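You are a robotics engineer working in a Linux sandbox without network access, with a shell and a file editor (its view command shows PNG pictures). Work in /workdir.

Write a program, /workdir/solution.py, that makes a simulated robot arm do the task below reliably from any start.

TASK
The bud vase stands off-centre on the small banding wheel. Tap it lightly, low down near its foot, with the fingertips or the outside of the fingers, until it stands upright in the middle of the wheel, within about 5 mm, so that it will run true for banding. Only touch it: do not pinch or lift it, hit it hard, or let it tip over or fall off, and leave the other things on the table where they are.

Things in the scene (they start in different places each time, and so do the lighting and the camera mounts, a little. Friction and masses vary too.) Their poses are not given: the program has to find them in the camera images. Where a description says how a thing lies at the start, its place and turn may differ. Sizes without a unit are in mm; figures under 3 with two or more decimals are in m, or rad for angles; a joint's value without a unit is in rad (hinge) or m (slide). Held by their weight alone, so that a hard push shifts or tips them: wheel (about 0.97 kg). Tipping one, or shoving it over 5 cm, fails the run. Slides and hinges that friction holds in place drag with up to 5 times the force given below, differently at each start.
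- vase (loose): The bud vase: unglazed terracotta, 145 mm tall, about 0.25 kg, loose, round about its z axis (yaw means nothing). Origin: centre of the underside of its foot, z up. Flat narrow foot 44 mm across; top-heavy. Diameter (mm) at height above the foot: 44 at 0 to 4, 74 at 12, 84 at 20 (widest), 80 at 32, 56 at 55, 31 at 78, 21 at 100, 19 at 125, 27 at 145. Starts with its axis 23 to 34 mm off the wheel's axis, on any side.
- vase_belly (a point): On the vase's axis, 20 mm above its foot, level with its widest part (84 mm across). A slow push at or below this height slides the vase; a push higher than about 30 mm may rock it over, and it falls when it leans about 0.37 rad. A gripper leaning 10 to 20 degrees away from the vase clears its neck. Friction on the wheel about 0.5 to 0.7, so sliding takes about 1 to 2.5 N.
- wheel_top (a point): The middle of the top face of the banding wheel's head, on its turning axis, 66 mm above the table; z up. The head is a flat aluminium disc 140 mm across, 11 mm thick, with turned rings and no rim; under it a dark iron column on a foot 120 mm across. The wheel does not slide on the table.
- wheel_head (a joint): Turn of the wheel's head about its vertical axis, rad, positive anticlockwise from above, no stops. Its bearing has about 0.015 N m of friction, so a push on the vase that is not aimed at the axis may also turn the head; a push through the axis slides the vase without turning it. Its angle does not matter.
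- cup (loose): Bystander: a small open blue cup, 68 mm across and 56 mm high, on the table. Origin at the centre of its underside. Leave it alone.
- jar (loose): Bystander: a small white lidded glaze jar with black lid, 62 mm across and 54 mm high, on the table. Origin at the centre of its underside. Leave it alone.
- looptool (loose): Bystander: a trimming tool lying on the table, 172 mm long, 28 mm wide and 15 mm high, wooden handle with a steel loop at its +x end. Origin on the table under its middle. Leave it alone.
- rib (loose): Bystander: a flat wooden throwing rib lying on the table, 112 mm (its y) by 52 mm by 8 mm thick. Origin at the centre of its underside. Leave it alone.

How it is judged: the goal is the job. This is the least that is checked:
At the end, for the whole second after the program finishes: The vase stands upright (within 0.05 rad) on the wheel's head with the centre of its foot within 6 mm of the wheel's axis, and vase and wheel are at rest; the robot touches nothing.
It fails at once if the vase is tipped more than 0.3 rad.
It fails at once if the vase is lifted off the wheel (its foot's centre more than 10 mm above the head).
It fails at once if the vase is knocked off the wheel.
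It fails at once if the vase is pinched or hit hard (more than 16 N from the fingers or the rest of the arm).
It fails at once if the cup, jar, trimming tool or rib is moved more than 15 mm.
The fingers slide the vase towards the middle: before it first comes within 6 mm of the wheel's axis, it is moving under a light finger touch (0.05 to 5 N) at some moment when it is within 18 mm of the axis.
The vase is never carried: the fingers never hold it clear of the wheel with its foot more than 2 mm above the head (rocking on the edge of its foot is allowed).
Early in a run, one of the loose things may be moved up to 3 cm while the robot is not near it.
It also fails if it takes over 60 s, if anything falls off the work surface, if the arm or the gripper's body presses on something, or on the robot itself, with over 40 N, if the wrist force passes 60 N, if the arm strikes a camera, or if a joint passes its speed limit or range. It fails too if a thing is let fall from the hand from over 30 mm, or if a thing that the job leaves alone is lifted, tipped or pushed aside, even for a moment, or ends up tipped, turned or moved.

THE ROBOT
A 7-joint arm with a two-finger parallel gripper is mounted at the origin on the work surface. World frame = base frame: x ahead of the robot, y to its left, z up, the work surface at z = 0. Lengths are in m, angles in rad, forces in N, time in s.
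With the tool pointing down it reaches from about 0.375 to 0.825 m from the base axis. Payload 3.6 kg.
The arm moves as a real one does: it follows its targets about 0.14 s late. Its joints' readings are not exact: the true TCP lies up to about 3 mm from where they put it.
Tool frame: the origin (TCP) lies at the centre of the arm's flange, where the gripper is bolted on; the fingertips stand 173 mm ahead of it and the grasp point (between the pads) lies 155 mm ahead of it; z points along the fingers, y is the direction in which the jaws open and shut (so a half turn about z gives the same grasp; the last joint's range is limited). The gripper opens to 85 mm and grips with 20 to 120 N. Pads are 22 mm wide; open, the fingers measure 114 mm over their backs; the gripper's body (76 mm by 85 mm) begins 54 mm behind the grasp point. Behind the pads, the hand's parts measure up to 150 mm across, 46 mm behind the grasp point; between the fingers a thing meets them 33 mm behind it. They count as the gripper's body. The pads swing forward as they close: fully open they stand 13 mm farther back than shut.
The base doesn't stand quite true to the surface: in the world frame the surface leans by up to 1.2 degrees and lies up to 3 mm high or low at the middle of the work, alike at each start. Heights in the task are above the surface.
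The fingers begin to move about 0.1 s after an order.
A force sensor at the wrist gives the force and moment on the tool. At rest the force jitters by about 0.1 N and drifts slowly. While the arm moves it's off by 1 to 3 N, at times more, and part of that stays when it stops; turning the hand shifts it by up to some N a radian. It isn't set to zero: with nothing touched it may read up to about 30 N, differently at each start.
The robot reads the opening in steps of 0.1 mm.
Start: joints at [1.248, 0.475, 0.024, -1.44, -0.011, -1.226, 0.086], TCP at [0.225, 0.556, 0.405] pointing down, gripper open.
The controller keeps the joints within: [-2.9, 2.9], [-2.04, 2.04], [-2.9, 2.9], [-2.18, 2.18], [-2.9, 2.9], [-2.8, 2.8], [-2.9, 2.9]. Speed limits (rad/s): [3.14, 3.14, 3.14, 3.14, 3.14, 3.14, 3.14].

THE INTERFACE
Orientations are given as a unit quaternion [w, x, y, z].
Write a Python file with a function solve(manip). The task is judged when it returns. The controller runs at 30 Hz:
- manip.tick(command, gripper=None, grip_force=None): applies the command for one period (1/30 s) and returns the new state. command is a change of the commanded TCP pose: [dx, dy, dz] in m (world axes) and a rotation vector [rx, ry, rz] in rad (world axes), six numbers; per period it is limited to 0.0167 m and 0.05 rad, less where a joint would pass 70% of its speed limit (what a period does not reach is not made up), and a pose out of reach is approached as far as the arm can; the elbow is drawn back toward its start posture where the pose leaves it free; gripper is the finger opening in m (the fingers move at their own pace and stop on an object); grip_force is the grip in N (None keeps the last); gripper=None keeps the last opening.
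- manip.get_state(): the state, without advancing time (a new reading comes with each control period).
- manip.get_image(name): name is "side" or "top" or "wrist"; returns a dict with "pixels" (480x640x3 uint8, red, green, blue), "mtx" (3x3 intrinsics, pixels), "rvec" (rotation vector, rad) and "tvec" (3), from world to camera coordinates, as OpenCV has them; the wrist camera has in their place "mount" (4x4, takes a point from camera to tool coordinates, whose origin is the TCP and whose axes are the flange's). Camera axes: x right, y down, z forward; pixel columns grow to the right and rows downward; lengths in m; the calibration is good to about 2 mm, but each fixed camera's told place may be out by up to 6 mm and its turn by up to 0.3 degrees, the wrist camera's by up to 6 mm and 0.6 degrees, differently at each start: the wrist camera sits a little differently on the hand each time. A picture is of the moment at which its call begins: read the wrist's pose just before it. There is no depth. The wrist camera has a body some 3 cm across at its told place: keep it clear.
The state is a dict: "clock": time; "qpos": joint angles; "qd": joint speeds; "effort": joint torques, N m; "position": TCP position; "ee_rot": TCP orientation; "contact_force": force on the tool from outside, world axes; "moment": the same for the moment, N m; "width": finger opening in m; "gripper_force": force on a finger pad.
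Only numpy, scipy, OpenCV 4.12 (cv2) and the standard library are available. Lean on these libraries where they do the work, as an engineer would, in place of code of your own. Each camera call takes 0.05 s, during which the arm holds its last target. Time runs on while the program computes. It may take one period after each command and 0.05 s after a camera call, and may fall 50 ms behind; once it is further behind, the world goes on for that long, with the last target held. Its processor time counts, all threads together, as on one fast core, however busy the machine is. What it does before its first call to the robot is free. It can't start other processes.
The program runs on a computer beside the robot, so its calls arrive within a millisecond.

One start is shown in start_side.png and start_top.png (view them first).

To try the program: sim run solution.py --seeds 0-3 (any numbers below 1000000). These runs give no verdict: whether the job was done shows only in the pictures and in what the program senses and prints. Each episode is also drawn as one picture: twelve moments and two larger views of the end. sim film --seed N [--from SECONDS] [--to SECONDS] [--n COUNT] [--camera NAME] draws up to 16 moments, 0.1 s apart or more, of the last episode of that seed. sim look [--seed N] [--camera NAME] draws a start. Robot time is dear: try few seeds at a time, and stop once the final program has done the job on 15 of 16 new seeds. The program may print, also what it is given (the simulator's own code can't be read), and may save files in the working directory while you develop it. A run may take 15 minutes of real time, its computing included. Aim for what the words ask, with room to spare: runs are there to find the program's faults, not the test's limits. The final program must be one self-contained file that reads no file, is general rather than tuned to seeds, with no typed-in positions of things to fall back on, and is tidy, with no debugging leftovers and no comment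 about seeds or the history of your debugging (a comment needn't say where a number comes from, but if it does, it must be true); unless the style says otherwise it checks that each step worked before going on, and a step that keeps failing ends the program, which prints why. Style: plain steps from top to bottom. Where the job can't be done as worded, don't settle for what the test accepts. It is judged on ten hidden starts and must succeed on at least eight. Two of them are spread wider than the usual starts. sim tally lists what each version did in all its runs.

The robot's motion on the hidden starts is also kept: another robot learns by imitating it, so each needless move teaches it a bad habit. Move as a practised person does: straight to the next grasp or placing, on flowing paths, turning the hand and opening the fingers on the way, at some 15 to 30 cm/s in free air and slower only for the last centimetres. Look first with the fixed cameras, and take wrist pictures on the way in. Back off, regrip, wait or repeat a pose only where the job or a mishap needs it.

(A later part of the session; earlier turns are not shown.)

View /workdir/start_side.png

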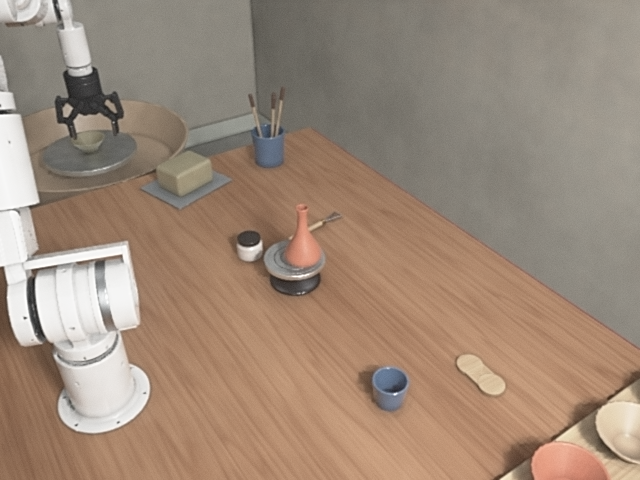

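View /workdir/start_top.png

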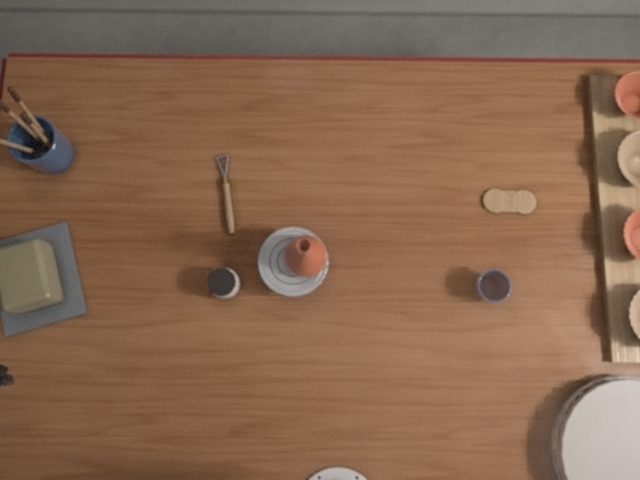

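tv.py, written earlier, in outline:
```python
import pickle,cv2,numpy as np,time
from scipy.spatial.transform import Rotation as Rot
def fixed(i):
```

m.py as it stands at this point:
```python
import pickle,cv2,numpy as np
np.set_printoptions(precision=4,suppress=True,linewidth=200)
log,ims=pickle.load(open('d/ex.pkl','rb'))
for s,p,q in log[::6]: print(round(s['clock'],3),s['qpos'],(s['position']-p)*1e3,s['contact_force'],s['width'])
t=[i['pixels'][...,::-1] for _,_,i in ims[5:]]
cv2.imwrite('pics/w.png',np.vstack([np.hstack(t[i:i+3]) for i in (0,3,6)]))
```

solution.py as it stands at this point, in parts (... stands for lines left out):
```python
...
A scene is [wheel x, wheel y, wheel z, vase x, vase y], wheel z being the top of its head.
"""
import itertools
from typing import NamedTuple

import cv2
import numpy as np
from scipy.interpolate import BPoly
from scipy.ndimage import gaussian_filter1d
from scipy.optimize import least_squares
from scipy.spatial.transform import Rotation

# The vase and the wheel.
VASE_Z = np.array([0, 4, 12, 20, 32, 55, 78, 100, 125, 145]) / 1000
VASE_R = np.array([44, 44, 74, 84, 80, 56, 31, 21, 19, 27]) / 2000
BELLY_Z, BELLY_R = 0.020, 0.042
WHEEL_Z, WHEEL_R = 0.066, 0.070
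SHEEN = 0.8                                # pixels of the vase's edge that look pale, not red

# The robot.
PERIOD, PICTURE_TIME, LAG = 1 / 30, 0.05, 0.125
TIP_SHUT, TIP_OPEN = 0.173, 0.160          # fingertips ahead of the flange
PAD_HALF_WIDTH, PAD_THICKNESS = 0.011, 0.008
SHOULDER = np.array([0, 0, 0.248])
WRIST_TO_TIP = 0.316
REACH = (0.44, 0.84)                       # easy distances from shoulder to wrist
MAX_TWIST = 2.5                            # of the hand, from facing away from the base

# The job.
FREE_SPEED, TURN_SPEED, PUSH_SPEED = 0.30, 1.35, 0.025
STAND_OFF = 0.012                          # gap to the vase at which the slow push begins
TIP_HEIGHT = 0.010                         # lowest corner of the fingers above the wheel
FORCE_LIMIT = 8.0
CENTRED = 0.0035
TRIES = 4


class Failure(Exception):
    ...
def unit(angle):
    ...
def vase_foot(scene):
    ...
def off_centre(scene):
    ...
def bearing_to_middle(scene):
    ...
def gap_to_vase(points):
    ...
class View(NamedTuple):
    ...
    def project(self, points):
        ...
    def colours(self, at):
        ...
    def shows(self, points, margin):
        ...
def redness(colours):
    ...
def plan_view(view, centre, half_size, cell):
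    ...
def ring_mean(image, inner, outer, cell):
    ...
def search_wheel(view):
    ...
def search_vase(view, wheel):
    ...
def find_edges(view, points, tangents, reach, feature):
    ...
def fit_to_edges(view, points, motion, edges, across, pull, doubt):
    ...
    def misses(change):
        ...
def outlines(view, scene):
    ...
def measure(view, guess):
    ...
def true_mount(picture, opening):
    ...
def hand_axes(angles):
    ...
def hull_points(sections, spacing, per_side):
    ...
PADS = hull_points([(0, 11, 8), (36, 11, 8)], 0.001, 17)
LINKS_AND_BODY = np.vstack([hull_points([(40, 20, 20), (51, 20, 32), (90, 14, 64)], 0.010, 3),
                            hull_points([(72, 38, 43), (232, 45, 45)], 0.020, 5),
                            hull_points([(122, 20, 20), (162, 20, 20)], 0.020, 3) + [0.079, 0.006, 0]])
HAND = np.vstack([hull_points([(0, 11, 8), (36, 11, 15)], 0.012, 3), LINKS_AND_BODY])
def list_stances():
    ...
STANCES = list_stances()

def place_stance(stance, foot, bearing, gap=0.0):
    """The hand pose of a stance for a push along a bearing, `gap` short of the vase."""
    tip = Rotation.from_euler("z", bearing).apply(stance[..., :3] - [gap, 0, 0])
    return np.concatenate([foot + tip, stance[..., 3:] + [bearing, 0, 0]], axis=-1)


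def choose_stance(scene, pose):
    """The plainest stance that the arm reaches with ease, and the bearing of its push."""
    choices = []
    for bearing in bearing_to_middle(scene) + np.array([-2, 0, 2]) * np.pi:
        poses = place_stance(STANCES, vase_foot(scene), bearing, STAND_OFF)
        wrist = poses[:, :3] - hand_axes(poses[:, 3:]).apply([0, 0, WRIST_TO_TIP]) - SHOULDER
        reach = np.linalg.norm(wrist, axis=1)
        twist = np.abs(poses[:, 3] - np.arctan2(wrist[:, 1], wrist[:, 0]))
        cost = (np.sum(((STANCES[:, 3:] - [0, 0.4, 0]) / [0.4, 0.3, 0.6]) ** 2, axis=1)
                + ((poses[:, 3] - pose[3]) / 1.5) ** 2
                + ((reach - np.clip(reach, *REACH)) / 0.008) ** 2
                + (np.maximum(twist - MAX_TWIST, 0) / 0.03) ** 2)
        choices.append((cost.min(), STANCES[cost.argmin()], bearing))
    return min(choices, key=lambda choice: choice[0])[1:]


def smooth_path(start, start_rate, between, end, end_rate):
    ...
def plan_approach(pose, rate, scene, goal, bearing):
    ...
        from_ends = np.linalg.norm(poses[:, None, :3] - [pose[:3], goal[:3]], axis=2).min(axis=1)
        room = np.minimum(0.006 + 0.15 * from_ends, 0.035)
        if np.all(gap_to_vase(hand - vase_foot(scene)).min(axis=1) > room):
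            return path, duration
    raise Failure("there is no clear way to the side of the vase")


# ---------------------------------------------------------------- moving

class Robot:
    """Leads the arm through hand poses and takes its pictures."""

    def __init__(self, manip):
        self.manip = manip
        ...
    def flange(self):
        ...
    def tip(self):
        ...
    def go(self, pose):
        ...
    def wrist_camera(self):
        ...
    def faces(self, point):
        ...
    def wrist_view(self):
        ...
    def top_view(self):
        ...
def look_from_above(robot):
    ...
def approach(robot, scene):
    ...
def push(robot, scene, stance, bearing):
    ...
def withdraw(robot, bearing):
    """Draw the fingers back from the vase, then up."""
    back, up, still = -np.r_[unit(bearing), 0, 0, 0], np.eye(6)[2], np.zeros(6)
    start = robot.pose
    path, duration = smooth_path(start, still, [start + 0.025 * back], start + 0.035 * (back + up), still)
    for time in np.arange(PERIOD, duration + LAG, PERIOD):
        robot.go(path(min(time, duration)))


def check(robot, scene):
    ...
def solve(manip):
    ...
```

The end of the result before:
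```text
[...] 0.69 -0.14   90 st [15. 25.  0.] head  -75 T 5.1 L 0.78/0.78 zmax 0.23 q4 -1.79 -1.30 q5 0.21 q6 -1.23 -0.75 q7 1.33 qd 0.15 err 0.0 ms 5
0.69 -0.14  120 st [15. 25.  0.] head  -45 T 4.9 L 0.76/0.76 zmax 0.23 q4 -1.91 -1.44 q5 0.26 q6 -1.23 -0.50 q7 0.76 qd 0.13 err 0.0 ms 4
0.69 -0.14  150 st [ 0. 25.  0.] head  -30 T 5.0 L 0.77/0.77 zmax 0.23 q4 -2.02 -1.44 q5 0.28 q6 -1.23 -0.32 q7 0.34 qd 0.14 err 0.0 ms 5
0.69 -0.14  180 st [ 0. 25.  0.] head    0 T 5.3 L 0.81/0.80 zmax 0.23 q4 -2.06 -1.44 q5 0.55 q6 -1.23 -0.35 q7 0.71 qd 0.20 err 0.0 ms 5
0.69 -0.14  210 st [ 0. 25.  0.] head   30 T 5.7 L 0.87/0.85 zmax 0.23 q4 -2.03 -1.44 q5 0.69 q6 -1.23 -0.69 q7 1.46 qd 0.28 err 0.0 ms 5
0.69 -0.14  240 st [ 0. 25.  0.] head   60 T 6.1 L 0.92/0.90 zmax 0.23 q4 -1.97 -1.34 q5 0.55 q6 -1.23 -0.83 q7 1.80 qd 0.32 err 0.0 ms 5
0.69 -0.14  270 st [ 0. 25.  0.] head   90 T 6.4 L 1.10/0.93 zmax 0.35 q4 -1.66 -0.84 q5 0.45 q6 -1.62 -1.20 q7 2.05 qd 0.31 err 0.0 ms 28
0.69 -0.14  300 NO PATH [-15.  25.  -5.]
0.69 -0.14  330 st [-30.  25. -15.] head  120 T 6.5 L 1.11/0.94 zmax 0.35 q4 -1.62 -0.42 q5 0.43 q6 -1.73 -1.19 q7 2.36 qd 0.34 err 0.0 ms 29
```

```bash
cd /workdir; python3 - <<'E'
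s=open('solution.py').read()
a=s.index('def choose_stance');b=s.index('# ---------------------------------------------------------------- moving')
s=s[:a]+'''def wrist_from_shoulder(poses):
    return poses[:, :3] - hand_axes(poses[:, 3:]).apply([0, 0, WRIST_TO_TIP]) - SHOULDER


def overreach(poses):
    """How far each pose would take the wrist out of its easy range."""
    reach = np.linalg.norm(wrist_from_shoulder(poses), axis=1)
    return np.abs(reach - np.clip(reach, *REACH))


def choose_stance(scene, pose):
    """The plainest stance that the arm reaches with ease, and the bearing of its push."""
    choices = []
    for bearing in bearing_to_middle(scene) + np.array([-2, 0, 2]) * np.pi:
        poses = place_stance(STANCES, vase_foot(scene), bearing, STAND_OFF)
        wrist = wrist_from_shoulder(poses)
        twist = np.abs(poses[:, 3] - np.arctan2(wrist[:, 1], wrist[:, 0]))
        cost = (np.sum(((STANCES[:, 3:] - PLAIN_STANCE) / [0.3, 0.3, 0.6]) ** 2, axis=1)
                + ((poses[:, 3] - pose[3]) / 1.5) ** 2
                + (overreach(poses) / 0.008) ** 2
                + (np.maximum(twist - MAX_TWIST, 0) / 0.03) ** 2)
        choices.append((cost.min(), STANCES[cost.argmin()], bearing))
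    return min(choices, key=lambda choice: choice[0])[1:]


def curve(corners, count):
    """Poses along the Bezier curve that a list of poses spans."""
    return BPoly(np.array(corners)[:, None], [0, 1])(np.linspace(0, 1, count))


def time_at_full_pace(steps):
    """How long changes of pose take at the free speeds of travel and of turning."""
    travel, turn = np.linalg.norm(steps[..., :3], axis=-1), np.linalg.norm(steps[..., 3:], axis=-1)
    return ((travel / FREE_SPEED) ** 4 + (turn / TURN_SPEED) ** 4) ** 0.25


def timed(corners, start_rate, end_speed):
    """A curve as a function of time, speeding up and slowing down evenly, and its duration."""
    poses = curve(corners, 200)
    steps = time_at_full_pace(np.diff(poses, axis=0))
    done = np.cumsum(steps) - steps / 2
    pace = np.sqrt(np.minimum(time_at_full_pace(start_rate) ** 2 + 2 * done / SPEED_UP_TIME,
                              (end_speed / FREE_SPEED) ** 2 + 2 * (steps.sum() - done) / SLOW_DOWN_TIME))
    times = np.r_[0, np.cumsum(steps / np.minimum(pace, 1))]
    return make_interp_spline(times, poses, k=1), times[-1]


def plan_approach(pose, rate, scene, goal, bearing):
    """The shortest arc to the start of the push that keeps the hand clear of the vase."""
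    forward, left, up = np.pad([unit(bearing), unit(bearing + np.pi / 2), [0, 0, 1]], [(0, 0), (0, 3)])
    along_hand = np.r_[hand_axes(goal[3:]).apply([0, 0, -1]), 0, 0, 0]
    options = []
    for rise, (back, aside) in itertools.product((0.03, 0.10, 0.17, 0.24),
                                                 ((0, 0), (0.08, 0), (0.06, 0.15), (0.06, -0.15))):
        above = goal + 0.06 * along_hand + rise * up - back * forward + aside * left
        halfway = (pose + above) / 2
        halfway[2] = max(halfway[2], above[2])
        corners = [pose, pose + 0.2 * rate, halfway, above,
                   goal + 0.03 * along_hand + 0.3 * (rise * up - back * forward), goal - 0.01 * forward, goal]
        poses = curve(corners, 30)
        length = np.linalg.norm(np.diff(poses[:, :3], axis=0), axis=1).sum()
        options.append((length + 5 * overreach(poses).max(), corners, poses))

    for _, corners, poses in sorted(options, key=lambda option: option[0]):
        hand = poses[:, None, :3] + HAND @ hand_axes(poses[:, 3:]).inv().as_matrix()
        from_ends = np.linalg.norm(poses[:, None, :3] - [pose[:3], goal[:3]], axis=2).min(axis=1)
        room = np.minimum(0.006 + 0.15 * from_ends, 0.035)
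        if np.all(gap_to_vase(hand - vase_foot(scene)).min(axis=1) > room):
            return timed(corners, rate, PUSH_SPEED)
    raise Failure("there is no clear way to the side of the vase")


'''+s[b:]
s=s.replace("import BPoly","import BPoly, make_interp_spline")
s=s.replace("FREE_SPEED, TURN_SPEED, PUSH_SPEED = 0.30, 1.35, 0.025\n","FREE_SPEED, TURN_SPEED, PUSH_SPEED = 0.27, 1.25, 0.025\nSPEED_UP_TIME, SLOW_DOWN_TIME = 0.6, 1.1\nPLAIN_STANCE = np.array([0, 0.4, 0])        # square to the push, leaning away from the vase\n")
s=s.replace("""    path, duration = smooth_path(start, still, [start + 0.025 * back], start + 0.035 * (back + up), still)
""","""    path, duration = timed([start, start + 0.02 * back, start + 0.02 * back + 0.04 * up], still, 0)
""")
s=s.replace("REACH = (0.44, 0.84)","REACH = (0.45, 0.84)")
open('solution.py','w').write(s)
E
OMP_NUM_THREADS=1 python3 tp.py
```

```text
0.40  0.00    0 st [-30.  15.  25.] head  150 T 3.2 L 0.66/0.64 zmax 0.23 q4 -1.72 -1.44 q5 0.24 q6 -1.43 -1.12 q7 2.34 qd 0.42 err 0.0 ms 21
0.40  0.00   30 st [ 15.  20. -10.] head -135 T 4.0 L 0.61/0.59 zmax 0.23 q4 -1.63 -1.41 q5 0.50 q6 -1.41 -1.08 q7 2.19 qd 0.32 err 0.0 ms 7
0.40  0.00   60 st [ 0. 25.  0.] head -120 T 3.8 L 0.55/0.55 zmax 0.23 q4 -1.79 -1.44 q5 0.40 q6 -1.23 -0.96 q7 2.17 qd 0.36 err 0.0 ms 7
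0.40  0.00   90 st [ 0. 25.  0.] head  -90 T 3.3 L 0.52/0.52 zmax 0.23 q4 -1.94 -1.44 q5 0.32 q6 -1.23 -0.81 q7 1.92 qd 0.34 err 0.0 ms 6
0.40  0.00  120 st [  0.  25. -20.] head  -60 T 3.1 L 0.52/0.51 zmax 0.23 q4 -1.98 -1.44 q5 0.16 q6 -1.23 -0.89 q7 1.67 qd 0.37 err 0.0 ms 8
0.40  0.00  150 st [  0.  20. -45.] head  -30 T 3.0 L 0.55/0.54 zmax 0.23 q4 -2.02 -1.44 q5 0.24 q6 -1.24 -1.00 q7 1.38 qd 0.38 err 0.0 ms 8
0.40  0.00  180 st [ 15.   0. -60.] head   15 T 3.0 L 0.59/0.58 zmax 0.23 q4 -2.18 -1.44 q5 0.48 q6 -1.23 -0.62 q7 1.03 qd 0.24 err 55.5 ms 7
0.40  0.00  210 st [ 0. 20. 45.] head   30 T 3.5 L 0.75/0.62 zmax 0.30 q4 -1.94 -1.44 q5 0.75 q6 -1.60 -1.17 q7 1.84 qd 0.37 err 0.0 ms 9
0.40  0.00  240 st [ 0. 25. 20.] head   60 T 3.8 L 0.82/0.67 zmax 0.30 q4 -1.95 -1.44 q5 0.68 q6 -1.46 -1.13 q7 2.15 qd 0.51 err 0.0 ms 8
0.40  0.00  270 st [ 0. 25.  0.] head   90 T 3.9 L 0.85/0.69 zmax 0.30 q4 -1.97 -1.44 q5 0.67 q6 -1.34 -0.97 q7 2.52 qd 0.50 err 0.0 ms 8
0.40  0.00  300 st [ 0. 25.  0.] head  120 T 3.6 L 0.78/0.69 zmax 0.23 q4 -1.84 -1.44 q5 0.40 q6 -1.29 -0.99 q7 2.59 qd 0.40 err 0.0 ms 10
0.40  0.00  330 st [-15.  20.  10.] head  135 T 3.4 L 0.72/0.67 zmax 0.23 q4 -1.83 -1.44 q5 0.26 q6 -1.34 -1.03 q7 2.47 qd 0.39 err 0.0 ms 8
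0.44 -0.12    0 st [-30.  15.  55.] head  150 T 3.7 L 0.78/0.76 zmax 0.23 q4 -1.65 -1.33 q5 0.64 q6 -1.79 -1.17 q7 2.31 qd 0.41 err 0.0 ms 7
0.44 -0.12   30 st [15. 25.  0.] head -135 T 4.2 L 0.73/0.72 zmax 0.23 q4 -1.78 -1.39 q5 0.39 q6 -1.28 -0.94 q7 2.09 qd 0.29 err 0.0 ms 7
0.44 -0.12   60 st [ 0. 25.  0.] head -120 T 3.9 L 0.67/0.67 zmax 0.23 q4 -1.89 -1.44 q5 0.36 q6 -1.23 -0.91 q7 1.98 qd 0.33 err 0.0 ms 7
0.44 -0.12   90 st [ 0. 25.  0.] head  -90 T 3.6 L 0.65/0.64 zmax 0.23 q4 -1.99 -1.44 q5 0.30 q6 -1.23 -0.69 q7 1.70 qd 0.30 err 0.0 ms 12
0.44 -0.12  120 st [  0.  20. -20.] head  -60 T 3.3 L 0.64/0.64 zmax 0.23 q4 -2.03 -1.44 q5 0.16 q6 -1.23 -0.80 q7 1.39 qd 0.29 err 0.0 ms 7
0.44 -0.12  150 st [  0.  20. -50.] head  -30 T 3.4 L 0.67/0.66 zmax 0.23 q4 -2.05 -1.44 q5 0.29 q6 -1.23 -0.87 q7 1.27 qd 0.32 err 0.0 ms 7
0.44 -0.12  180 st [ 0. 20. 50.] head    0 T 3.8 L 0.81/0.70 zmax 0.30 q4 -1.96 -1.44 q5 0.96 q6 -1.63 -1.14 q7 1.76 qd 0.41 err 0.0 ms 7
0.44 -0.12  210 st [ 0. 25. 20.] head   30 T 4.0 L 0.87/0.75 zmax 0.30 q4 -1.98 -1.44 q5 0.85 q6 -1.38 -1.10 q7 2.00 qd 0.63 err 0.0 ms 7
0.44 -0.12  240 st [ 0. 25.  0.] head   60 T 4.2 L 0.93/0.79 zmax 0.30 q4 -2.05 -1.44 q5 0.70 q6 -1.23 -0.88 q7 1.02 qd 0.44 err 0.0 ms 8
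0.44 -0.12  270 st [ 0. 25.  0.] head   90 T 4.3 L 0.96/0.82 zmax 0.30 q4 -2.02 -1.44 q5 0.70 q6 -1.34 -1.11 q7 1.47 qd 1.02 err 0.0 ms 9
0.44 -0.12  300 st [ 0. 20. 15.] head  120 T 4.0 L 0.88/0.82 zmax 0.23 q4 -1.80 -1.33 q5 0.26 q6 -1.47 -1.05 q7 2.46 qd 0.34 err 0.0 ms 8
0.44 -0.12  330 st [-15.  15.  30.] head  135 T 3.8 L 0.82/0.80 zmax 0.23 q4 -1.77 -1.34 q5 0.29 q6 -1.53 -1.12 q7 2.40 qd 0.36 err 0.0 ms 7
0.44  0.12    0 st [-15.  15.  30.] head  165 T 3.0 L 0.58/0.56 zmax 0.23 q4 -1.59 -1.35 q5 0.39 q6 -1.59 -1.16 q7 2.29 qd 0.47 err 0.0 ms 7
0.44  0.12   30 st [ 15.  15. -30.] head -135 T 3.9 L 0.54/0.51 zmax 0.23 q4 -1.48 -1.07 q5 0.65 q6 -1.73 -1.18 q7 2.33 qd 0.33 err 0.0 ms 7
0.44  0.12   60 st [15. 25.  0.] head -105 T 3.5 L 0.48/0.47 zmax 0.23 q4 -1.65 -1.40 q5 0.33 q6 -1.27 -0.98 q7 2.16 qd 0.35 err 0.0 ms 7
0.44  0.12   90 st [ 0. 25.  0.] head  -90 T 3.3 L 0.44/0.43 zmax 0.23 q4 -1.79 -1.44 q5 0.28 q6 -1.23 -0.93 q7 2.06 qd 0.39 err 0.0 ms 7
0.44  0.12  120 st [ 0. 25.  0.] head  -60 T 2.9 L 0.42/0.42 zmax 0.23 q4 -1.94 -1.44 q5 0.20 q6 -1.23 -0.68 q7 1.79 qd 0.38 err 0.0 ms 7
0.44  0.12  150 st [  0.  25. -20.] head  -30 T 2.7 L 0.45/0.44 zmax 0.23 q4 -2.03 -1.44 q5 0.18 q6 -1.23 -0.75 q7 1.50 qd 0.38 err 0.0 ms 7
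0.44  0.12  180 st [  0.  20. -50.] head    0 T 2.7 L 0.48/0.48 zmax 0.23 q4 -2.07 -1.44 q5 0.35 q6 -1.23 -0.90 q7 1.36 qd 0.43 err 0.0 ms 7
0.44  0.12  210 st [ 0. 20. 50.] head   30 T 3.0 L 0.61/0.52 zmax 0.26 q4 -1.96 -1.44 q5 0.89 q6 -1.47 -1.12 q7 1.68 qd 0.33 err 0.0 ms 8
0.44  0.12  240 st [ 0. 20. 20.] head   60 T 3.3 L 0.68/0.56 zmax 0.26 q4 -1.94 -1.44 q5 0.68 q6 -1.26 -1.02 q7 1.78 qd 0.38 err 0.0 ms 9
0.44  0.12  270 st [ 0. 25.  0.] head   90 T 3.5 L 0.75/0.59 zmax 0.30 q4 -1.98 -1.44 q5 0.77 q6 -1.23 -0.89 q7 2.32 qd 0.61 err 0.0 ms 10
0.44  0.12  300 st [ 0. 25.  0.] head  120 T 3.3 L 0.69/0.60 zmax 0.23 q4 -1.80 -1.44 q5 0.38 q6 -1.24 -1.01 q7 2.36 qd 0.39 err 0.0 ms 9
0.44  0.12  330 st [ 0. 20. 15.] head  150 T 3.2 L 0.64/0.59 zmax 0.23 q4 -1.70 -1.39 q5 0.20 q6 -1.46 -1.09 q7 2.37 qd 0.42 err 0.0 ms 8
0.52  0.00    0 st [-30.  15.  25.] head  150 T 3.4 L 0.72/0.70 zmax 0.23 q4 -1.64 -1.12 q5 0.33 q6 -1.63 -1.14 q7 2.36 qd 0.39 err 0.0 ms 7
0.52  0.00   30 st [ 15.  25. -10.] head -135 T 4.0 L 0.68/0.66 zmax 0.23 q4 -1.68 -0.95 q5 0.40 q6 -1.65 -1.02 q7 2.30 qd 0.26 err 0.0 ms 7
0.52  0.00   60 st [ 0. 25.  0.] head -120 T 3.8 L 0.61/0.60 zmax 0.23 q4 -1.70 -1.27 q5 0.33 q6 -1.33 -0.97 q7 2.15 qd 0.32 err 0.0 ms 7
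0.52  0.00   90 st [ 0. 25.  0.] head  -90 T 3.5 L 0.58/0.57 zmax 0.23 q4 -1.88 -1.44 q5 0.26 q6 -1.23 -0.87 q7 1.83 qd 0.34 err 0.0 ms 7
0.52  0.00  120 st [ 0. 25.  0.] head  -60 T 3.1 L 0.56/0.56 zmax 0.23 q4 -1.98 -1.44 q5 0.21 q6 -1.23 -0.56 q7 1.51 qd 0.30 err 0.0 ms 6
0.52  0.00  150 st [  0.  20. -20.] head  -30 T 3.1 L 0.58/0.57 zmax 0.23 q4 -2.01 -1.44 q5 0.16 q6 -1.23 -0.66 q7 1.16 qd 0.26 err 0.0 ms 7
0.52  0.00  180 st [15. 30. 45.] head   15 T 3.3 L 0.69/0.61 zmax 0.26 q4 -1.97 -1.44 q5 1.09 q6 -1.42 -1.03 q7 1.83 qd 0.35 err 0.0 ms 7
0.52  0.00  210 st [ 0. 20. 20.] head   30 T 3.3 L 0.70/0.65 zmax 0.23 q4 -2.00 -1.44 q5 0.81 q6 -1.23 -0.96 q7 1.57 qd 0.31 err 0.0 ms 7
0.52  0.00  240 st [ 0. 25.  0.] head   60 T 3.6 L 0.78/0.70 zmax 0.26 q4 -1.97 -1.44 q5 0.82 q6 -1.23 -0.80 q7 2.07 qd 0.40 err 0.0 ms 7
0.52  0.00  270 st [ 0. 25.  0.] head   90 T 3.8 L 0.84/0.73 zmax 0.26 q4 -2.00 -1.44 q5 0.63 q6 -1.27 -1.02 q7 2.33 qd 0.47 err 0.0 ms 9
0.52  0.00  300 st [ 0. 25.  0.] head  120 T 3.9 L 0.86/0.74 zmax 0.26 q4 -1.68 -1.25 q5 0.35 q6 -1.47 -1.10 q7 2.43 qd 0.34 err 0.0 ms 10
0.52  0.00  330 st [-15.  20.   5.] head  135 T 3.7 L 0.78/0.73 zmax 0.23 q4 -1.66 -1.18 q5 0.20 q6 -1.45 -1.05 q7 2.39 qd 0.35 err 0.0 ms 8
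0.66  0.12    0 st [-45.  30. -10.] head  135 T 3.7 L 0.80/0.71 zmax 0.26 q4 -1.51 -0.61 q5 0.27 q6 -1.66 -1.08 q7 2.23 qd 0.35 err 0.0 ms 11
0.66  0.12   30 st [30. 25. 10.] head -120 T 3.9 L 0.69/0.67 zmax 0.23 q4 -1.58 -0.57 q5 0.21 q6 -1.57 -0.92 q7 2.34 qd 0.26 err 0.0 ms 7
0.66  0.12   60 st [15. 25.  0.] head -105 T 3.7 L 0.64/0.62 zmax 0.23 q4 -1.52 -0.62 q5 0.17 q6 -1.61 -1.02 q7 2.16 qd 0.28 err 0.0 ms 7
0.66  0.12   90 st [ 0. 25.  0.] head  -90 T 3.5 L 0.58/0.57 zmax 0.23 q4 -1.63 -1.00 q5 0.17 q6 -1.33 -0.95 q7 1.94 qd 0.30 err 0.0 ms 7
0.66  0.12  120 st [ 0. 25.  0.] head  -60 T 3.1 L 0.55/0.55 zmax 0.23 q4 -1.66 -1.42 q5 0.16 q6 -1.23 -0.86 q7 1.51 qd 0.25 err 0.0 ms 7
0.66  0.12  150 st [ 0. 25.  0.] head  -30 T 2.9 L 0.55/0.55 zmax 0.23 q4 -1.89 -1.44 q5 0.16 q6 -1.23 -0.47 q7 1.03 qd 0.20 err 0.0 ms 7
0.66  0.12  180 st [ 0. 25.  0.] head    0 T 2.9 L 0.58/0.57 zmax 0.23 q4 -2.02 -1.44 q5 0.16 q6 -1.23 -0.22 q7 0.44 qd 0.18 err 0.0 ms 7
0.66  0.12  210 st [ 0. 25.  0.] head   30 T 3.1 L 0.64/0.62 zmax 0.23 q4 -1.97 -1.44 q5 0.59 q6 -1.23 -0.38 q7 0.95 qd 0.23 err 0.0 ms 7
0.66  0.12  240 st [ 0. 25.  0.] head   60 T 3.3 L 0.69/0.67 zmax 0.23 q4 -1.89 -1.44 q5 0.61 q6 -1.23 -0.72 q7 1.56 qd 0.28 err 0.0 ms 7
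0.66  0.12  270 st [ 0. 25.  0.] head   90 T 3.5 L 0.75/0.70 zmax 0.23 q4 -1.83 -1.35 q5 0.44 q6 -1.23 -0.90 q7 1.88 qd 0.32 err 0.0 ms 8
0.66  0.12  300 st [ 0. 25.  0.] head  120 T 3.7 L 0.79/0.73 zmax 0.23 q4 -1.84 -0.95 q5 0.35 q6 -1.48 -0.94 q7 2.15 qd 0.38 err 0.0 ms 8
0.66  0.12  330 st [-15.  25.  -5.] head  135 T 4.1 L 0.89/0.73 zmax 0.30 q4 -1.63 -0.65 q5 0.32 q6 -1.71 -1.15 q7 2.27 qd 0.36 err 0.0 ms 11
0.69 -0.14    0 st [45. 30. 10.] head -135 T 4.5 L 0.92/0.91 zmax 0.23 q4 -1.76 -0.30 q5 0.23 q6 -1.70 -0.80 q7 2.24 qd 0.33 err 0.0 ms 7
0.69 -0.14   30 st [15. 25. 10.] head -135 T 4.4 L 0.88/0.87 zmax 0.23 q4 -1.72 -0.52 q5 0.27 q6 -1.56 -0.85 q7 2.26 qd 0.28 err 0.0 ms 7
0.69 -0.14   60 st [ 0. 25.  0.] head -120 T 4.2 L 0.82/0.81 zmax 0.23 q4 -1.69 -0.69 q5 0.24 q6 -1.53 -0.94 q7 2.05 qd 0.24 err 0.0 ms 7
0.69 -0.14   90 st [ 0. 25.  0.] head  -90 T 3.9 L 0.78/0.78 zmax 0.23 q4 -1.85 -1.20 q5 0.19 q6 -1.23 -0.81 q7 1.58 qd 0.22 err 0.0 ms 7
0.69 -0.14  120 st [ 0. 25.  0.] head  -60 T 3.7 L 0.76/0.76 zmax 0.23 q4 -1.89 -1.44 q5 0.22 q6 -1.23 -0.63 q7 1.08 qd 0.15 err 0.0 ms 7
0.69 -0.14  150 st [ 0. 25.  0.] head  -30 T 3.7 L 0.78/0.77 zmax 0.23 q4 -1.93 -1.44 q5 0.24 q6 -1.23 -0.32 q7 0.48 qd 0.15 err 0.0 ms 7
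0.69 -0.14  180 st [ 0. 25.  0.] head    0 T 3.9 L 0.84/0.80 zmax 0.23 q4 -1.99 -1.44 q5 0.60 q6 -1.23 -0.37 q7 0.75 qd 0.21 err 0.0 ms 8
0.69 -0.14  210 st [ 0. 25.  0.] head   30 T 4.0 L 0.87/0.85 zmax 0.23 q4 -2.00 -1.44 q5 0.71 q6 -1.23 -0.70 q7 1.47 qd 0.26 err 0.0 ms 7
0.69 -0.14  240 st [ 0. 25.  0.] head   60 T 4.1 L 0.92/0.90 zmax 0.23 q4 -1.95 -1.33 q5 0.56 q6 -1.23 -0.86 q7 1.81 qd 0.29 err 0.0 ms 7
0.69 -0.14  270 st [ 0. 25.  0.] head   90 T 4.4 L 0.98/0.93 zmax 0.23 q4 -2.00 -0.89 q5 0.48 q6 -1.47 -0.89 q7 2.15 qd 0.37 err 0.0 ms 8
0.69 -0.14  300 st [ 0. 20. -5.] head  120 T 4.6 L 1.05/0.95 zmax 0.26 q4 -1.84 -0.56 q5 0.36 q6 -1.69 -1.07 q7 2.40 qd 0.35 err 0.0 ms 10
0.69 -0.14  330 st [-30.  25. -15.] head  120 T 4.7 L 1.06/0.94 zmax 0.30 q4 -1.60 -0.44 q5 0.36 q6 -1.71 -1.12 q7 2.37 qd 0.30 err 0.0 ms 11
```

```bash
cd /workdir; python3 - <<'E'
s=open('solution.py').read()
s=s.replace('''    reach = np.linalg.norm(wrist_from_shoulder(poses), axis=1)
    return np.abs(reach - np.clip(reach, *REACH))
''','''    wrist = wrist_from_shoulder(poses)
    reach, radius = np.linalg.norm(wrist, axis=1), np.linalg.norm(wrist[:, :2], axis=1)
    return np.abs(reach - np.clip(reach, *REACH)) + np.maximum(MIN_RADIUS - radius, 0)
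''')
s=s.replace("MAX_TWIST = 2.5 ","MIN_RADIUS = 0.36                          # from the base axis to the wrist\nMAX_TWIST = 2.5 ")
open('solution.py','w').write(s)
E
OMP_NUM_THREADS=1 python3 tp.py | awk '$1<0.53'
cat > hook.py <<'E'


import pickle as _pk, time as _tm
_solve=solve;_measure=measure;_push=push;_choose=choose_stance
def solve(manip):
    L=dict(ticks=[],fits=[],ev=[])
    class M:
        def __getattr__(s,n): return getattr(manip,n)
        def tick(s,c,**k):
            st=manip.tick(c,**k);L['ticks'].append((st,c));return st
    def now(): return L['ticks'][-1][0]['clock'] if L['ticks'] else 0
    def meas(v,g):
        f=_measure(v,g);L['fits'].append((now(),tuple(v),g,f));return f
    def pu(r,sc,st,b):
        L['ev'].append(('push',now(),st,b));o=_push(r,sc,st,b);L['ev'].append(('pushed',now(),st,b));return o
    def ch(sc,p):
        o=_choose(sc,p);L['ev'].append(('plan',now(),*o));return o
    globals().update(measure=meas,push=pu,choose_stance=ch)
    try: _solve(M())
    finally:
        L['end']={n:manip.get_image(n) for n in('top','side')}
        name='d/r%04d.pkl'%(int(L['fits'][0][2][0]*1e6+L['fits'][0][1][3][0]*1e6)%10000)
        print(name,[(e[0],round(e[1],1),np.degrees(e[2][3:]).round().tolist()) for e in L['ev'] if e[0]!='pushed'],'t',round(now(),1))
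        _pk.dump(L,open(name,'wb'))
E
cat > an.py <<'E'
import sys
from tv import *
out=[]
for name in sys.argv[2:]:
    L=pickle.load(open(f'd/r{name}.pkl','rb'));print('=====',name)
    T=np.array([s['clock'] for s,_ in L['ticks']]);Q=np.array([s['qpos'] for s,_ in L['ticks']])
    tip=np.array([s['position']+Rot.from_quat(np.roll(s['ee_rot'],-1)).apply([0,0,.173]) for s,_ in L['ticks']])
    F=np.array([s['contact_force'] for s,_ in L['ticks']])
    ev=[e for e in L['ev'] if e[0]=='push'] or L['ev'];st,b=ev[0][2:4];B=np.array([S.unit(b),S.unit(b+np.pi/2),[0,0,1]])
    print('q range',Q.min(0).round(2).tolist(),Q.max(0).round(2).tolist(),'bearing',round(np.degrees(b)),'ev',[(e[0],round(e[1],2)) for e in L['ev']],'maxdt',np.diff(T).max().round(3))
    for t,v,g,f in L['fits']:
        i=min(np.searchsorted(T,t),len(T)-1);cam='top' if v[3][2]>1 else 'wr '
        if sys.argv[1]=='q' and f is not None and t<T[-1]-1.5 and t>0: continue
        if f is None: print(f'{t:5.2f}',cam,None,g*1e3);continue
        print(f'{t:5.2f}',cam,'wheel',f[:3]*1e3,'off',(B@(S.vase_foot(f)-f[:3]))[:2]*1e3,'tip-stance',(B@(tip[i]-S.vase_foot(f))-st[:3])*1e3,'F',B@(F[i]-F[min(np.searchsorted(T,ev[0][1]),len(T)-1)]))
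    for n,i in L['end'].items():
        v=fixed(i)
        try:
            w=L['fits'][0][3][:3] if n=='top' else f[:3]
            e=S.measure(v,np.r_[w,w[:2]]);e=S.measure(v,e) if e is not None else e;print('end',n,None if e is None else (B@(S.vase_foot(e)-e[:3]))[:2]*1e3)
        except Exception as x: print(x)
    if sys.argv[1]!='q': print('speed',(np.linalg.norm(np.diff(tip,axis=0),axis=1)/np.diff(T)*100)[::2].round().astype(int).tolist())
    W=[x for x in L['fits'] if x[1][3][2]<1];k=min(range(len(W)),key=lambda j:abs(W[j][0]-ev[0][1]))
    out.append(np.hstack([overlay(S.View(*W[j][1]),W[j][3]) for j in (k,-2,-1)]))
cv2.imwrite('pics/w.png',np.vstack(out))
E
cat solution.py hook.py > dbg.py; sim run dbg.py --seeds 2-3
```

```text
0.40  0.00    0 st [-30.  15.  25.] head  150 T 3.2 L 0.66/0.64 zmax 0.23 q4 -1.72 -1.44 q5 0.24 q6 -1.43 -1.12 q7 2.34 qd 0.42 err 0.0 ms 9
0.40  0.00   30 st [ 15.  20. -10.] head -135 T 4.0 L 0.61/0.59 zmax 0.23 q4 -1.63 -1.41 q5 0.50 q6 -1.41 -1.08 q7 2.19 qd 0.32 err 0.0 ms 7
0.40  0.00   60 st [ 0. 25.  0.] head -120 T 3.8 L 0.55/0.55 zmax 0.23 q4 -1.79 -1.44 q5 0.40 q6 -1.23 -0.96 q7 2.17 qd 0.36 err 0.0 ms 7
0.40  0.00   90 st [ 0. 25.  0.] head  -90 T 3.3 L 0.52/0.52 zmax 0.23 q4 -1.94 -1.44 q5 0.32 q6 -1.23 -0.81 q7 1.92 qd 0.34 err 0.0 ms 7
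0.40  0.00  120 st [  0.  25. -20.] head  -60 T 3.1 L 0.52/0.51 zmax 0.23 q4 -1.98 -1.44 q5 0.16 q6 -1.23 -0.89 q7 1.67 qd 0.37 err 0.0 ms 7
0.40  0.00  150 st [  0.  20. -45.] head  -30 T 3.0 L 0.55/0.54 zmax 0.23 q4 -2.02 -1.44 q5 0.24 q6 -1.24 -1.00 q7 1.38 qd 0.38 err 0.0 ms 16
0.40  0.00  180 st [ 15.   0. -60.] head   15 T 3.0 L 0.59/0.58 zmax 0.23 q4 -2.18 -1.44 q5 0.48 q6 -1.23 -0.62 q7 1.03 qd 0.24 err 55.5 ms 8
0.40  0.00  210 st [ 0. 20. 45.] head   30 T 3.5 L 0.75/0.62 zmax 0.30 q4 -1.94 -1.44 q5 0.75 q6 -1.60 -1.17 q7 1.84 qd 0.37 err 0.0 ms 8
0.40  0.00  240 st [ 0. 25. 20.] head   60 T 3.9 L 0.84/0.67 zmax 0.30 q4 -1.95 -1.44 q5 0.64 q6 -1.48 -1.12 q7 2.11 qd 0.35 err 0.0 ms 8
0.40  0.00  270 st [ 0. 25.  0.] head   90 T 3.9 L 0.86/0.69 zmax 0.30 q4 -1.98 -1.44 q5 0.63 q6 -1.32 -0.96 q7 2.48 qd 0.37 err 0.0 ms 8
0.40  0.00  300 st [ 0. 25.  0.] head  120 T 3.6 L 0.78/0.69 zmax 0.23 q4 -1.84 -1.44 q5 0.40 q6 -1.29 -0.99 q7 2.59 qd 0.40 err 0.0 ms 11
0.40  0.00  330 st [-15.  20.  10.] head  135 T 3.4 L 0.72/0.67 zmax 0.23 q4 -1.83 -1.44 q5 0.26 q6 -1.34 -1.03 q7 2.47 qd 0.39 err 0.0 ms 8
0.44 -0.12    0 st [-30.  15.  55.] head  150 T 3.7 L 0.78/0.76 zmax 0.23 q4 -1.65 -1.33 q5 0.64 q6 -1.79 -1.17 q7 2.31 qd 0.41 err 0.0 ms 7
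0.44 -0.12   30 st [15. 25.  0.] head -135 T 4.2 L 0.73/0.72 zmax 0.23 q4 -1.78 -1.39 q5 0.39 q6 -1.28 -0.94 q7 2.09 qd 0.29 err 0.0 ms 7
0.44 -0.12   60 st [ 0. 25.  0.] head -120 T 3.9 L 0.67/0.67 zmax 0.23 q4 -1.89 -1.44 q5 0.36 q6 -1.23 -0.91 q7 1.98 qd 0.33 err 0.0 ms 7
0.44 -0.12   90 st [ 0. 25.  0.] head  -90 T 3.6 L 0.65/0.64 zmax 0.23 q4 -1.99 -1.44 q5 0.30 q6 -1.23 -0.69 q7 1.70 qd 0.30 err 0.0 ms 16
0.44 -0.12  120 st [  0.  20. -20.] head  -60 T 3.3 L 0.64/0.64 zmax 0.23 q4 -2.03 -1.44 q5 0.16 q6 -1.23 -0.80 q7 1.39 qd 0.29 err 0.0 ms 7
0.44 -0.12  150 st [  0.  20. -50.] head  -30 T 3.4 L 0.67/0.66 zmax 0.23 q4 -2.05 -1.44 q5 0.29 q6 -1.23 -0.87 q7 1.27 qd 0.32 err 0.0 ms 8
0.44 -0.12  180 st [ 0. 20. 50.] head    0 T 3.8 L 0.81/0.70 zmax 0.30 q4 -1.96 -1.44 q5 0.96 q6 -1.63 -1.14 q7 1.76 qd 0.41 err 0.0 ms 7
0.44 -0.12  210 st [ 0. 25. 20.] head   30 T 4.0 L 0.87/0.75 zmax 0.30 q4 -1.98 -1.44 q5 0.85 q6 -1.38 -1.10 q7 2.00 qd 0.63 err 0.0 ms 7
0.44 -0.12  240 st [ 0. 25.  0.] head   60 T 4.3 L 0.95/0.79 zmax 0.30 q4 -1.94 -1.44 q5 0.79 q6 -1.30 -0.92 q7 2.34 qd 0.44 err 0.0 ms 8
0.44 -0.12  270 st [ 0. 25.  0.] head   90 T 4.3 L 0.96/0.82 zmax 0.30 q4 -1.92 -1.44 q5 0.57 q6 -1.45 -1.11 q7 2.54 qd 0.45 err 0.0 ms 10
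0.44 -0.12  300 st [ 0. 20. 15.] head  120 T 4.0 L 0.88/0.82 zmax 0.23 q4 -1.80 -1.33 q5 0.26 q6 -1.47 -1.05 q7 2.46 qd 0.34 err 0.0 ms 9
0.44 -0.12  330 st [-15.  15.  30.] head  135 T 3.8 L 0.82/0.80 zmax 0.23 q4 -1.77 -1.34 q5 0.29 q6 -1.53 -1.12 q7 2.40 qd 0.36 err 0.0 ms 7
0.44  0.12    0 st [-15.  15.  30.] head  165 T 3.0 L 0.58/0.56 zmax 0.23 q4 -1.59 -1.35 q5 0.39 q6 -1.59 -1.16 q7 2.29 qd 0.47 err 0.0 ms 7
0.44  0.12   30 st [ 15.  15. -30.] head -135 T 3.9 L 0.54/0.51 zmax 0.23 q4 -1.48 -1.07 q5 0.65 q6 -1.73 -1.18 q7 2.33 qd 0.33 err 0.0 ms 7
0.44  0.12   60 st [15. 25.  0.] head -105 T 3.5 L 0.48/0.47 zmax 0.23 q4 -1.65 -1.40 q5 0.33 q6 -1.27 -0.98 q7 2.16 qd 0.35 err 0.0 ms 7
0.44  0.12   90 st [ 0. 25.  0.] head  -90 T 3.3 L 0.44/0.43 zmax 0.23 q4 -1.79 -1.44 q5 0.28 q6 -1.23 -0.93 q7 2.06 qd 0.39 err 0.0 ms 8
0.44  0.12  120 st [ 0. 25.  0.] head  -60 T 2.9 L 0.42/0.42 zmax 0.23 q4 -1.94 -1.44 q5 0.20 q6 -1.23 -0.68 q7 1.79 qd 0.38 err 0.0 ms 7
0.44  0.12  150 st [  0.  25. -20.] head  -30 T 2.7 L 0.45/0.44 zmax 0.23 q4 -2.03 -1.44 q5 0.18 q6 -1.23 -0.75 q7 1.50 qd 0.38 err 0.0 ms 7
0.44  0.12  180 st [  0.  20. -50.] head    0 T 2.7 L 0.48/0.48 zmax 0.23 q4 -2.07 -1.44 q5 0.35 q6 -1.23 -0.90 q7 1.36 qd 0.43 err 0.0 ms 7
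0.44  0.12  210 st [ 0. 20. 50.] head   30 T 3.0 L 0.61/0.52 zmax 0.26 q4 -1.96 -1.44 q5 0.89 q6 -1.47 -1.12 q7 1.68 qd 0.33 err 0.0 ms 7
0.44  0.12  240 st [ 0. 20. 20.] head   60 T 3.1 L 0.64/0.56 zmax 0.23 q4 -2.02 -1.44 q5 0.67 q6 -1.23 -1.00 q7 1.77 qd 0.37 err 0.0 ms 9
0.44  0.12  270 st [ 0. 25.  0.] head   90 T 3.5 L 0.75/0.59 zmax 0.30 q4 -1.96 -1.44 q5 0.72 q6 -1.23 -0.88 q7 2.28 qd 0.44 err 0.0 ms 10
0.44  0.12  300 st [ 0. 25.  0.] head  120 T 3.3 L 0.69/0.60 zmax 0.23 q4 -1.80 -1.44 q5 0.38 q6 -1.24 -1.01 q7 2.36 qd 0.39 err 0.0 ms 9
0.44  0.12  330 st [ 0. 20. 15.] head  150 T 3.2 L 0.64/0.59 zmax 0.23 q4 -1.70 -1.39 q5 0.20 q6 -1.46 -1.09 q7 2.37 qd 0.42 err 0.0 ms 8
0.52  0.00    0 st [-30.  15.  25.] head  150 T 3.4 L 0.72/0.70 zmax 0.23 q4 -1.64 -1.12 q5 0.33 q6 -1.63 -1.14 q7 2.36 qd 0.39 err 0.0 ms 7
0.52  0.00   30 st [ 15.  25. -10.] head -135 T 4.0 L 0.68/0.66 zmax 0.23 q4 -1.68 -0.95 q5 0.40 q6 -1.65 -1.02 q7 2.30 qd 0.26 err 0.0 ms 7
0.52  0.00   60 st [ 0. 25.  0.] head -120 T 3.8 L 0.61/0.60 zmax 0.23 q4 -1.70 -1.27 q5 0.33 q6 -1.33 -0.97 q7 2.15 qd 0.32 err 0.0 ms 7
0.52  0.00   90 st [ 0. 25.  0.] head  -90 T 3.5 L 0.58/0.57 zmax 0.23 q4 -1.88 -1.44 q5 0.26 q6 -1.23 -0.87 q7 1.83 qd 0.34 err 0.0 ms 7
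0.52  0.00  120 st [ 0. 25.  0.] head  -60 T 3.1 L 0.56/0.56 zmax 0.23 q4 -1.98 -1.44 q5 0.21 q6 -1.23 -0.56 q7 1.51 qd 0.30 err 0.0 ms 7
0.52  0.00  150 st [  0.  20. -20.] head  -30 T 3.1 L 0.58/0.57 zmax 0.23 q4 -2.01 -1.44 q5 0.16 q6 -1.23 -0.66 q7 1.16 qd 0.26 err 0.0 ms 7
0.52  0.00  180 st [15. 30. 45.] head   15 T 3.3 L 0.69/0.61 zmax 0.26 q4 -1.97 -1.44 q5 1.09 q6 -1.42 -1.03 q7 1.83 qd 0.35 err 0.0 ms 7
0.52  0.00  210 st [ 0. 20. 20.] head   30 T 3.3 L 0.70/0.65 zmax 0.23 q4 -2.00 -1.44 q5 0.81 q6 -1.23 -0.96 q7 1.57 qd 0.31 err 0.0 ms 7
0.52  0.00  240 st [ 0. 25.  0.] head   60 T 4.0 L 0.87/0.70 zmax 0.30 q4 -1.91 -1.44 q5 0.82 q6 -1.23 -0.80 q7 2.06 qd 0.33 err 0.0 ms 8
0.52  0.00  270 st [ 0. 25.  0.] head   90 T 4.0 L 0.88/0.73 zmax 0.30 q4 -1.83 -1.44 q5 0.59 q6 -1.36 -1.04 q7 2.29 qd 0.37 err 0.0 ms 11
0.52  0.00  300 st [ 0. 25.  0.] head  120 T 3.9 L 0.86/0.74 zmax 0.26 q4 -1.68 -1.25 q5 0.35 q6 -1.47 -1.10 q7 2.43 qd 0.34 err 0.0 ms 10
0.52  0.00  330 st [-15.  20.   5.] head  135 T 3.7 L 0.78/0.73 zmax 0.23 q4 -1.66 -1.18 q5 0.20 q6 -1.45 -1.05 q7 2.39 qd 0.35 err 0.0 ms 8
seed 2: ran (8.87 s)
  peaks (forces smoothed over 0.04 s; joint_speed as a share of its limit): {'wrist_N': 2.05, 'joint_speed': 0.41}
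  printed:
    The vase stands 2.9 mm from the wheel's axis.
    d/r1885.pkl [('plan', 0, [0.0, 25.0, 15.0]), ('push', 4.1, [0.0, 25.0, 15.0])] t 7.4
seed 3: ran (9.02 s)
  peaks (forces smoothed over 0.04 s; joint_speed as a share of its limit): {'wrist_N': 1.35, 'joint_speed': 0.27}
  printed:
    The vase stands 0.7 mm from the wheel's axis.
    d/r0924.pkl [('plan', 0, [15.0, 25.0, 0.0]), ('push', 4.3, [15.0, 25.0, 0.0])] t 7.6
seed 2 drawn, picture: /workdir/pics/film_11_2.png
seed 3 drawn, picture: /workdir/pics/film_11_3.png
2 run
```

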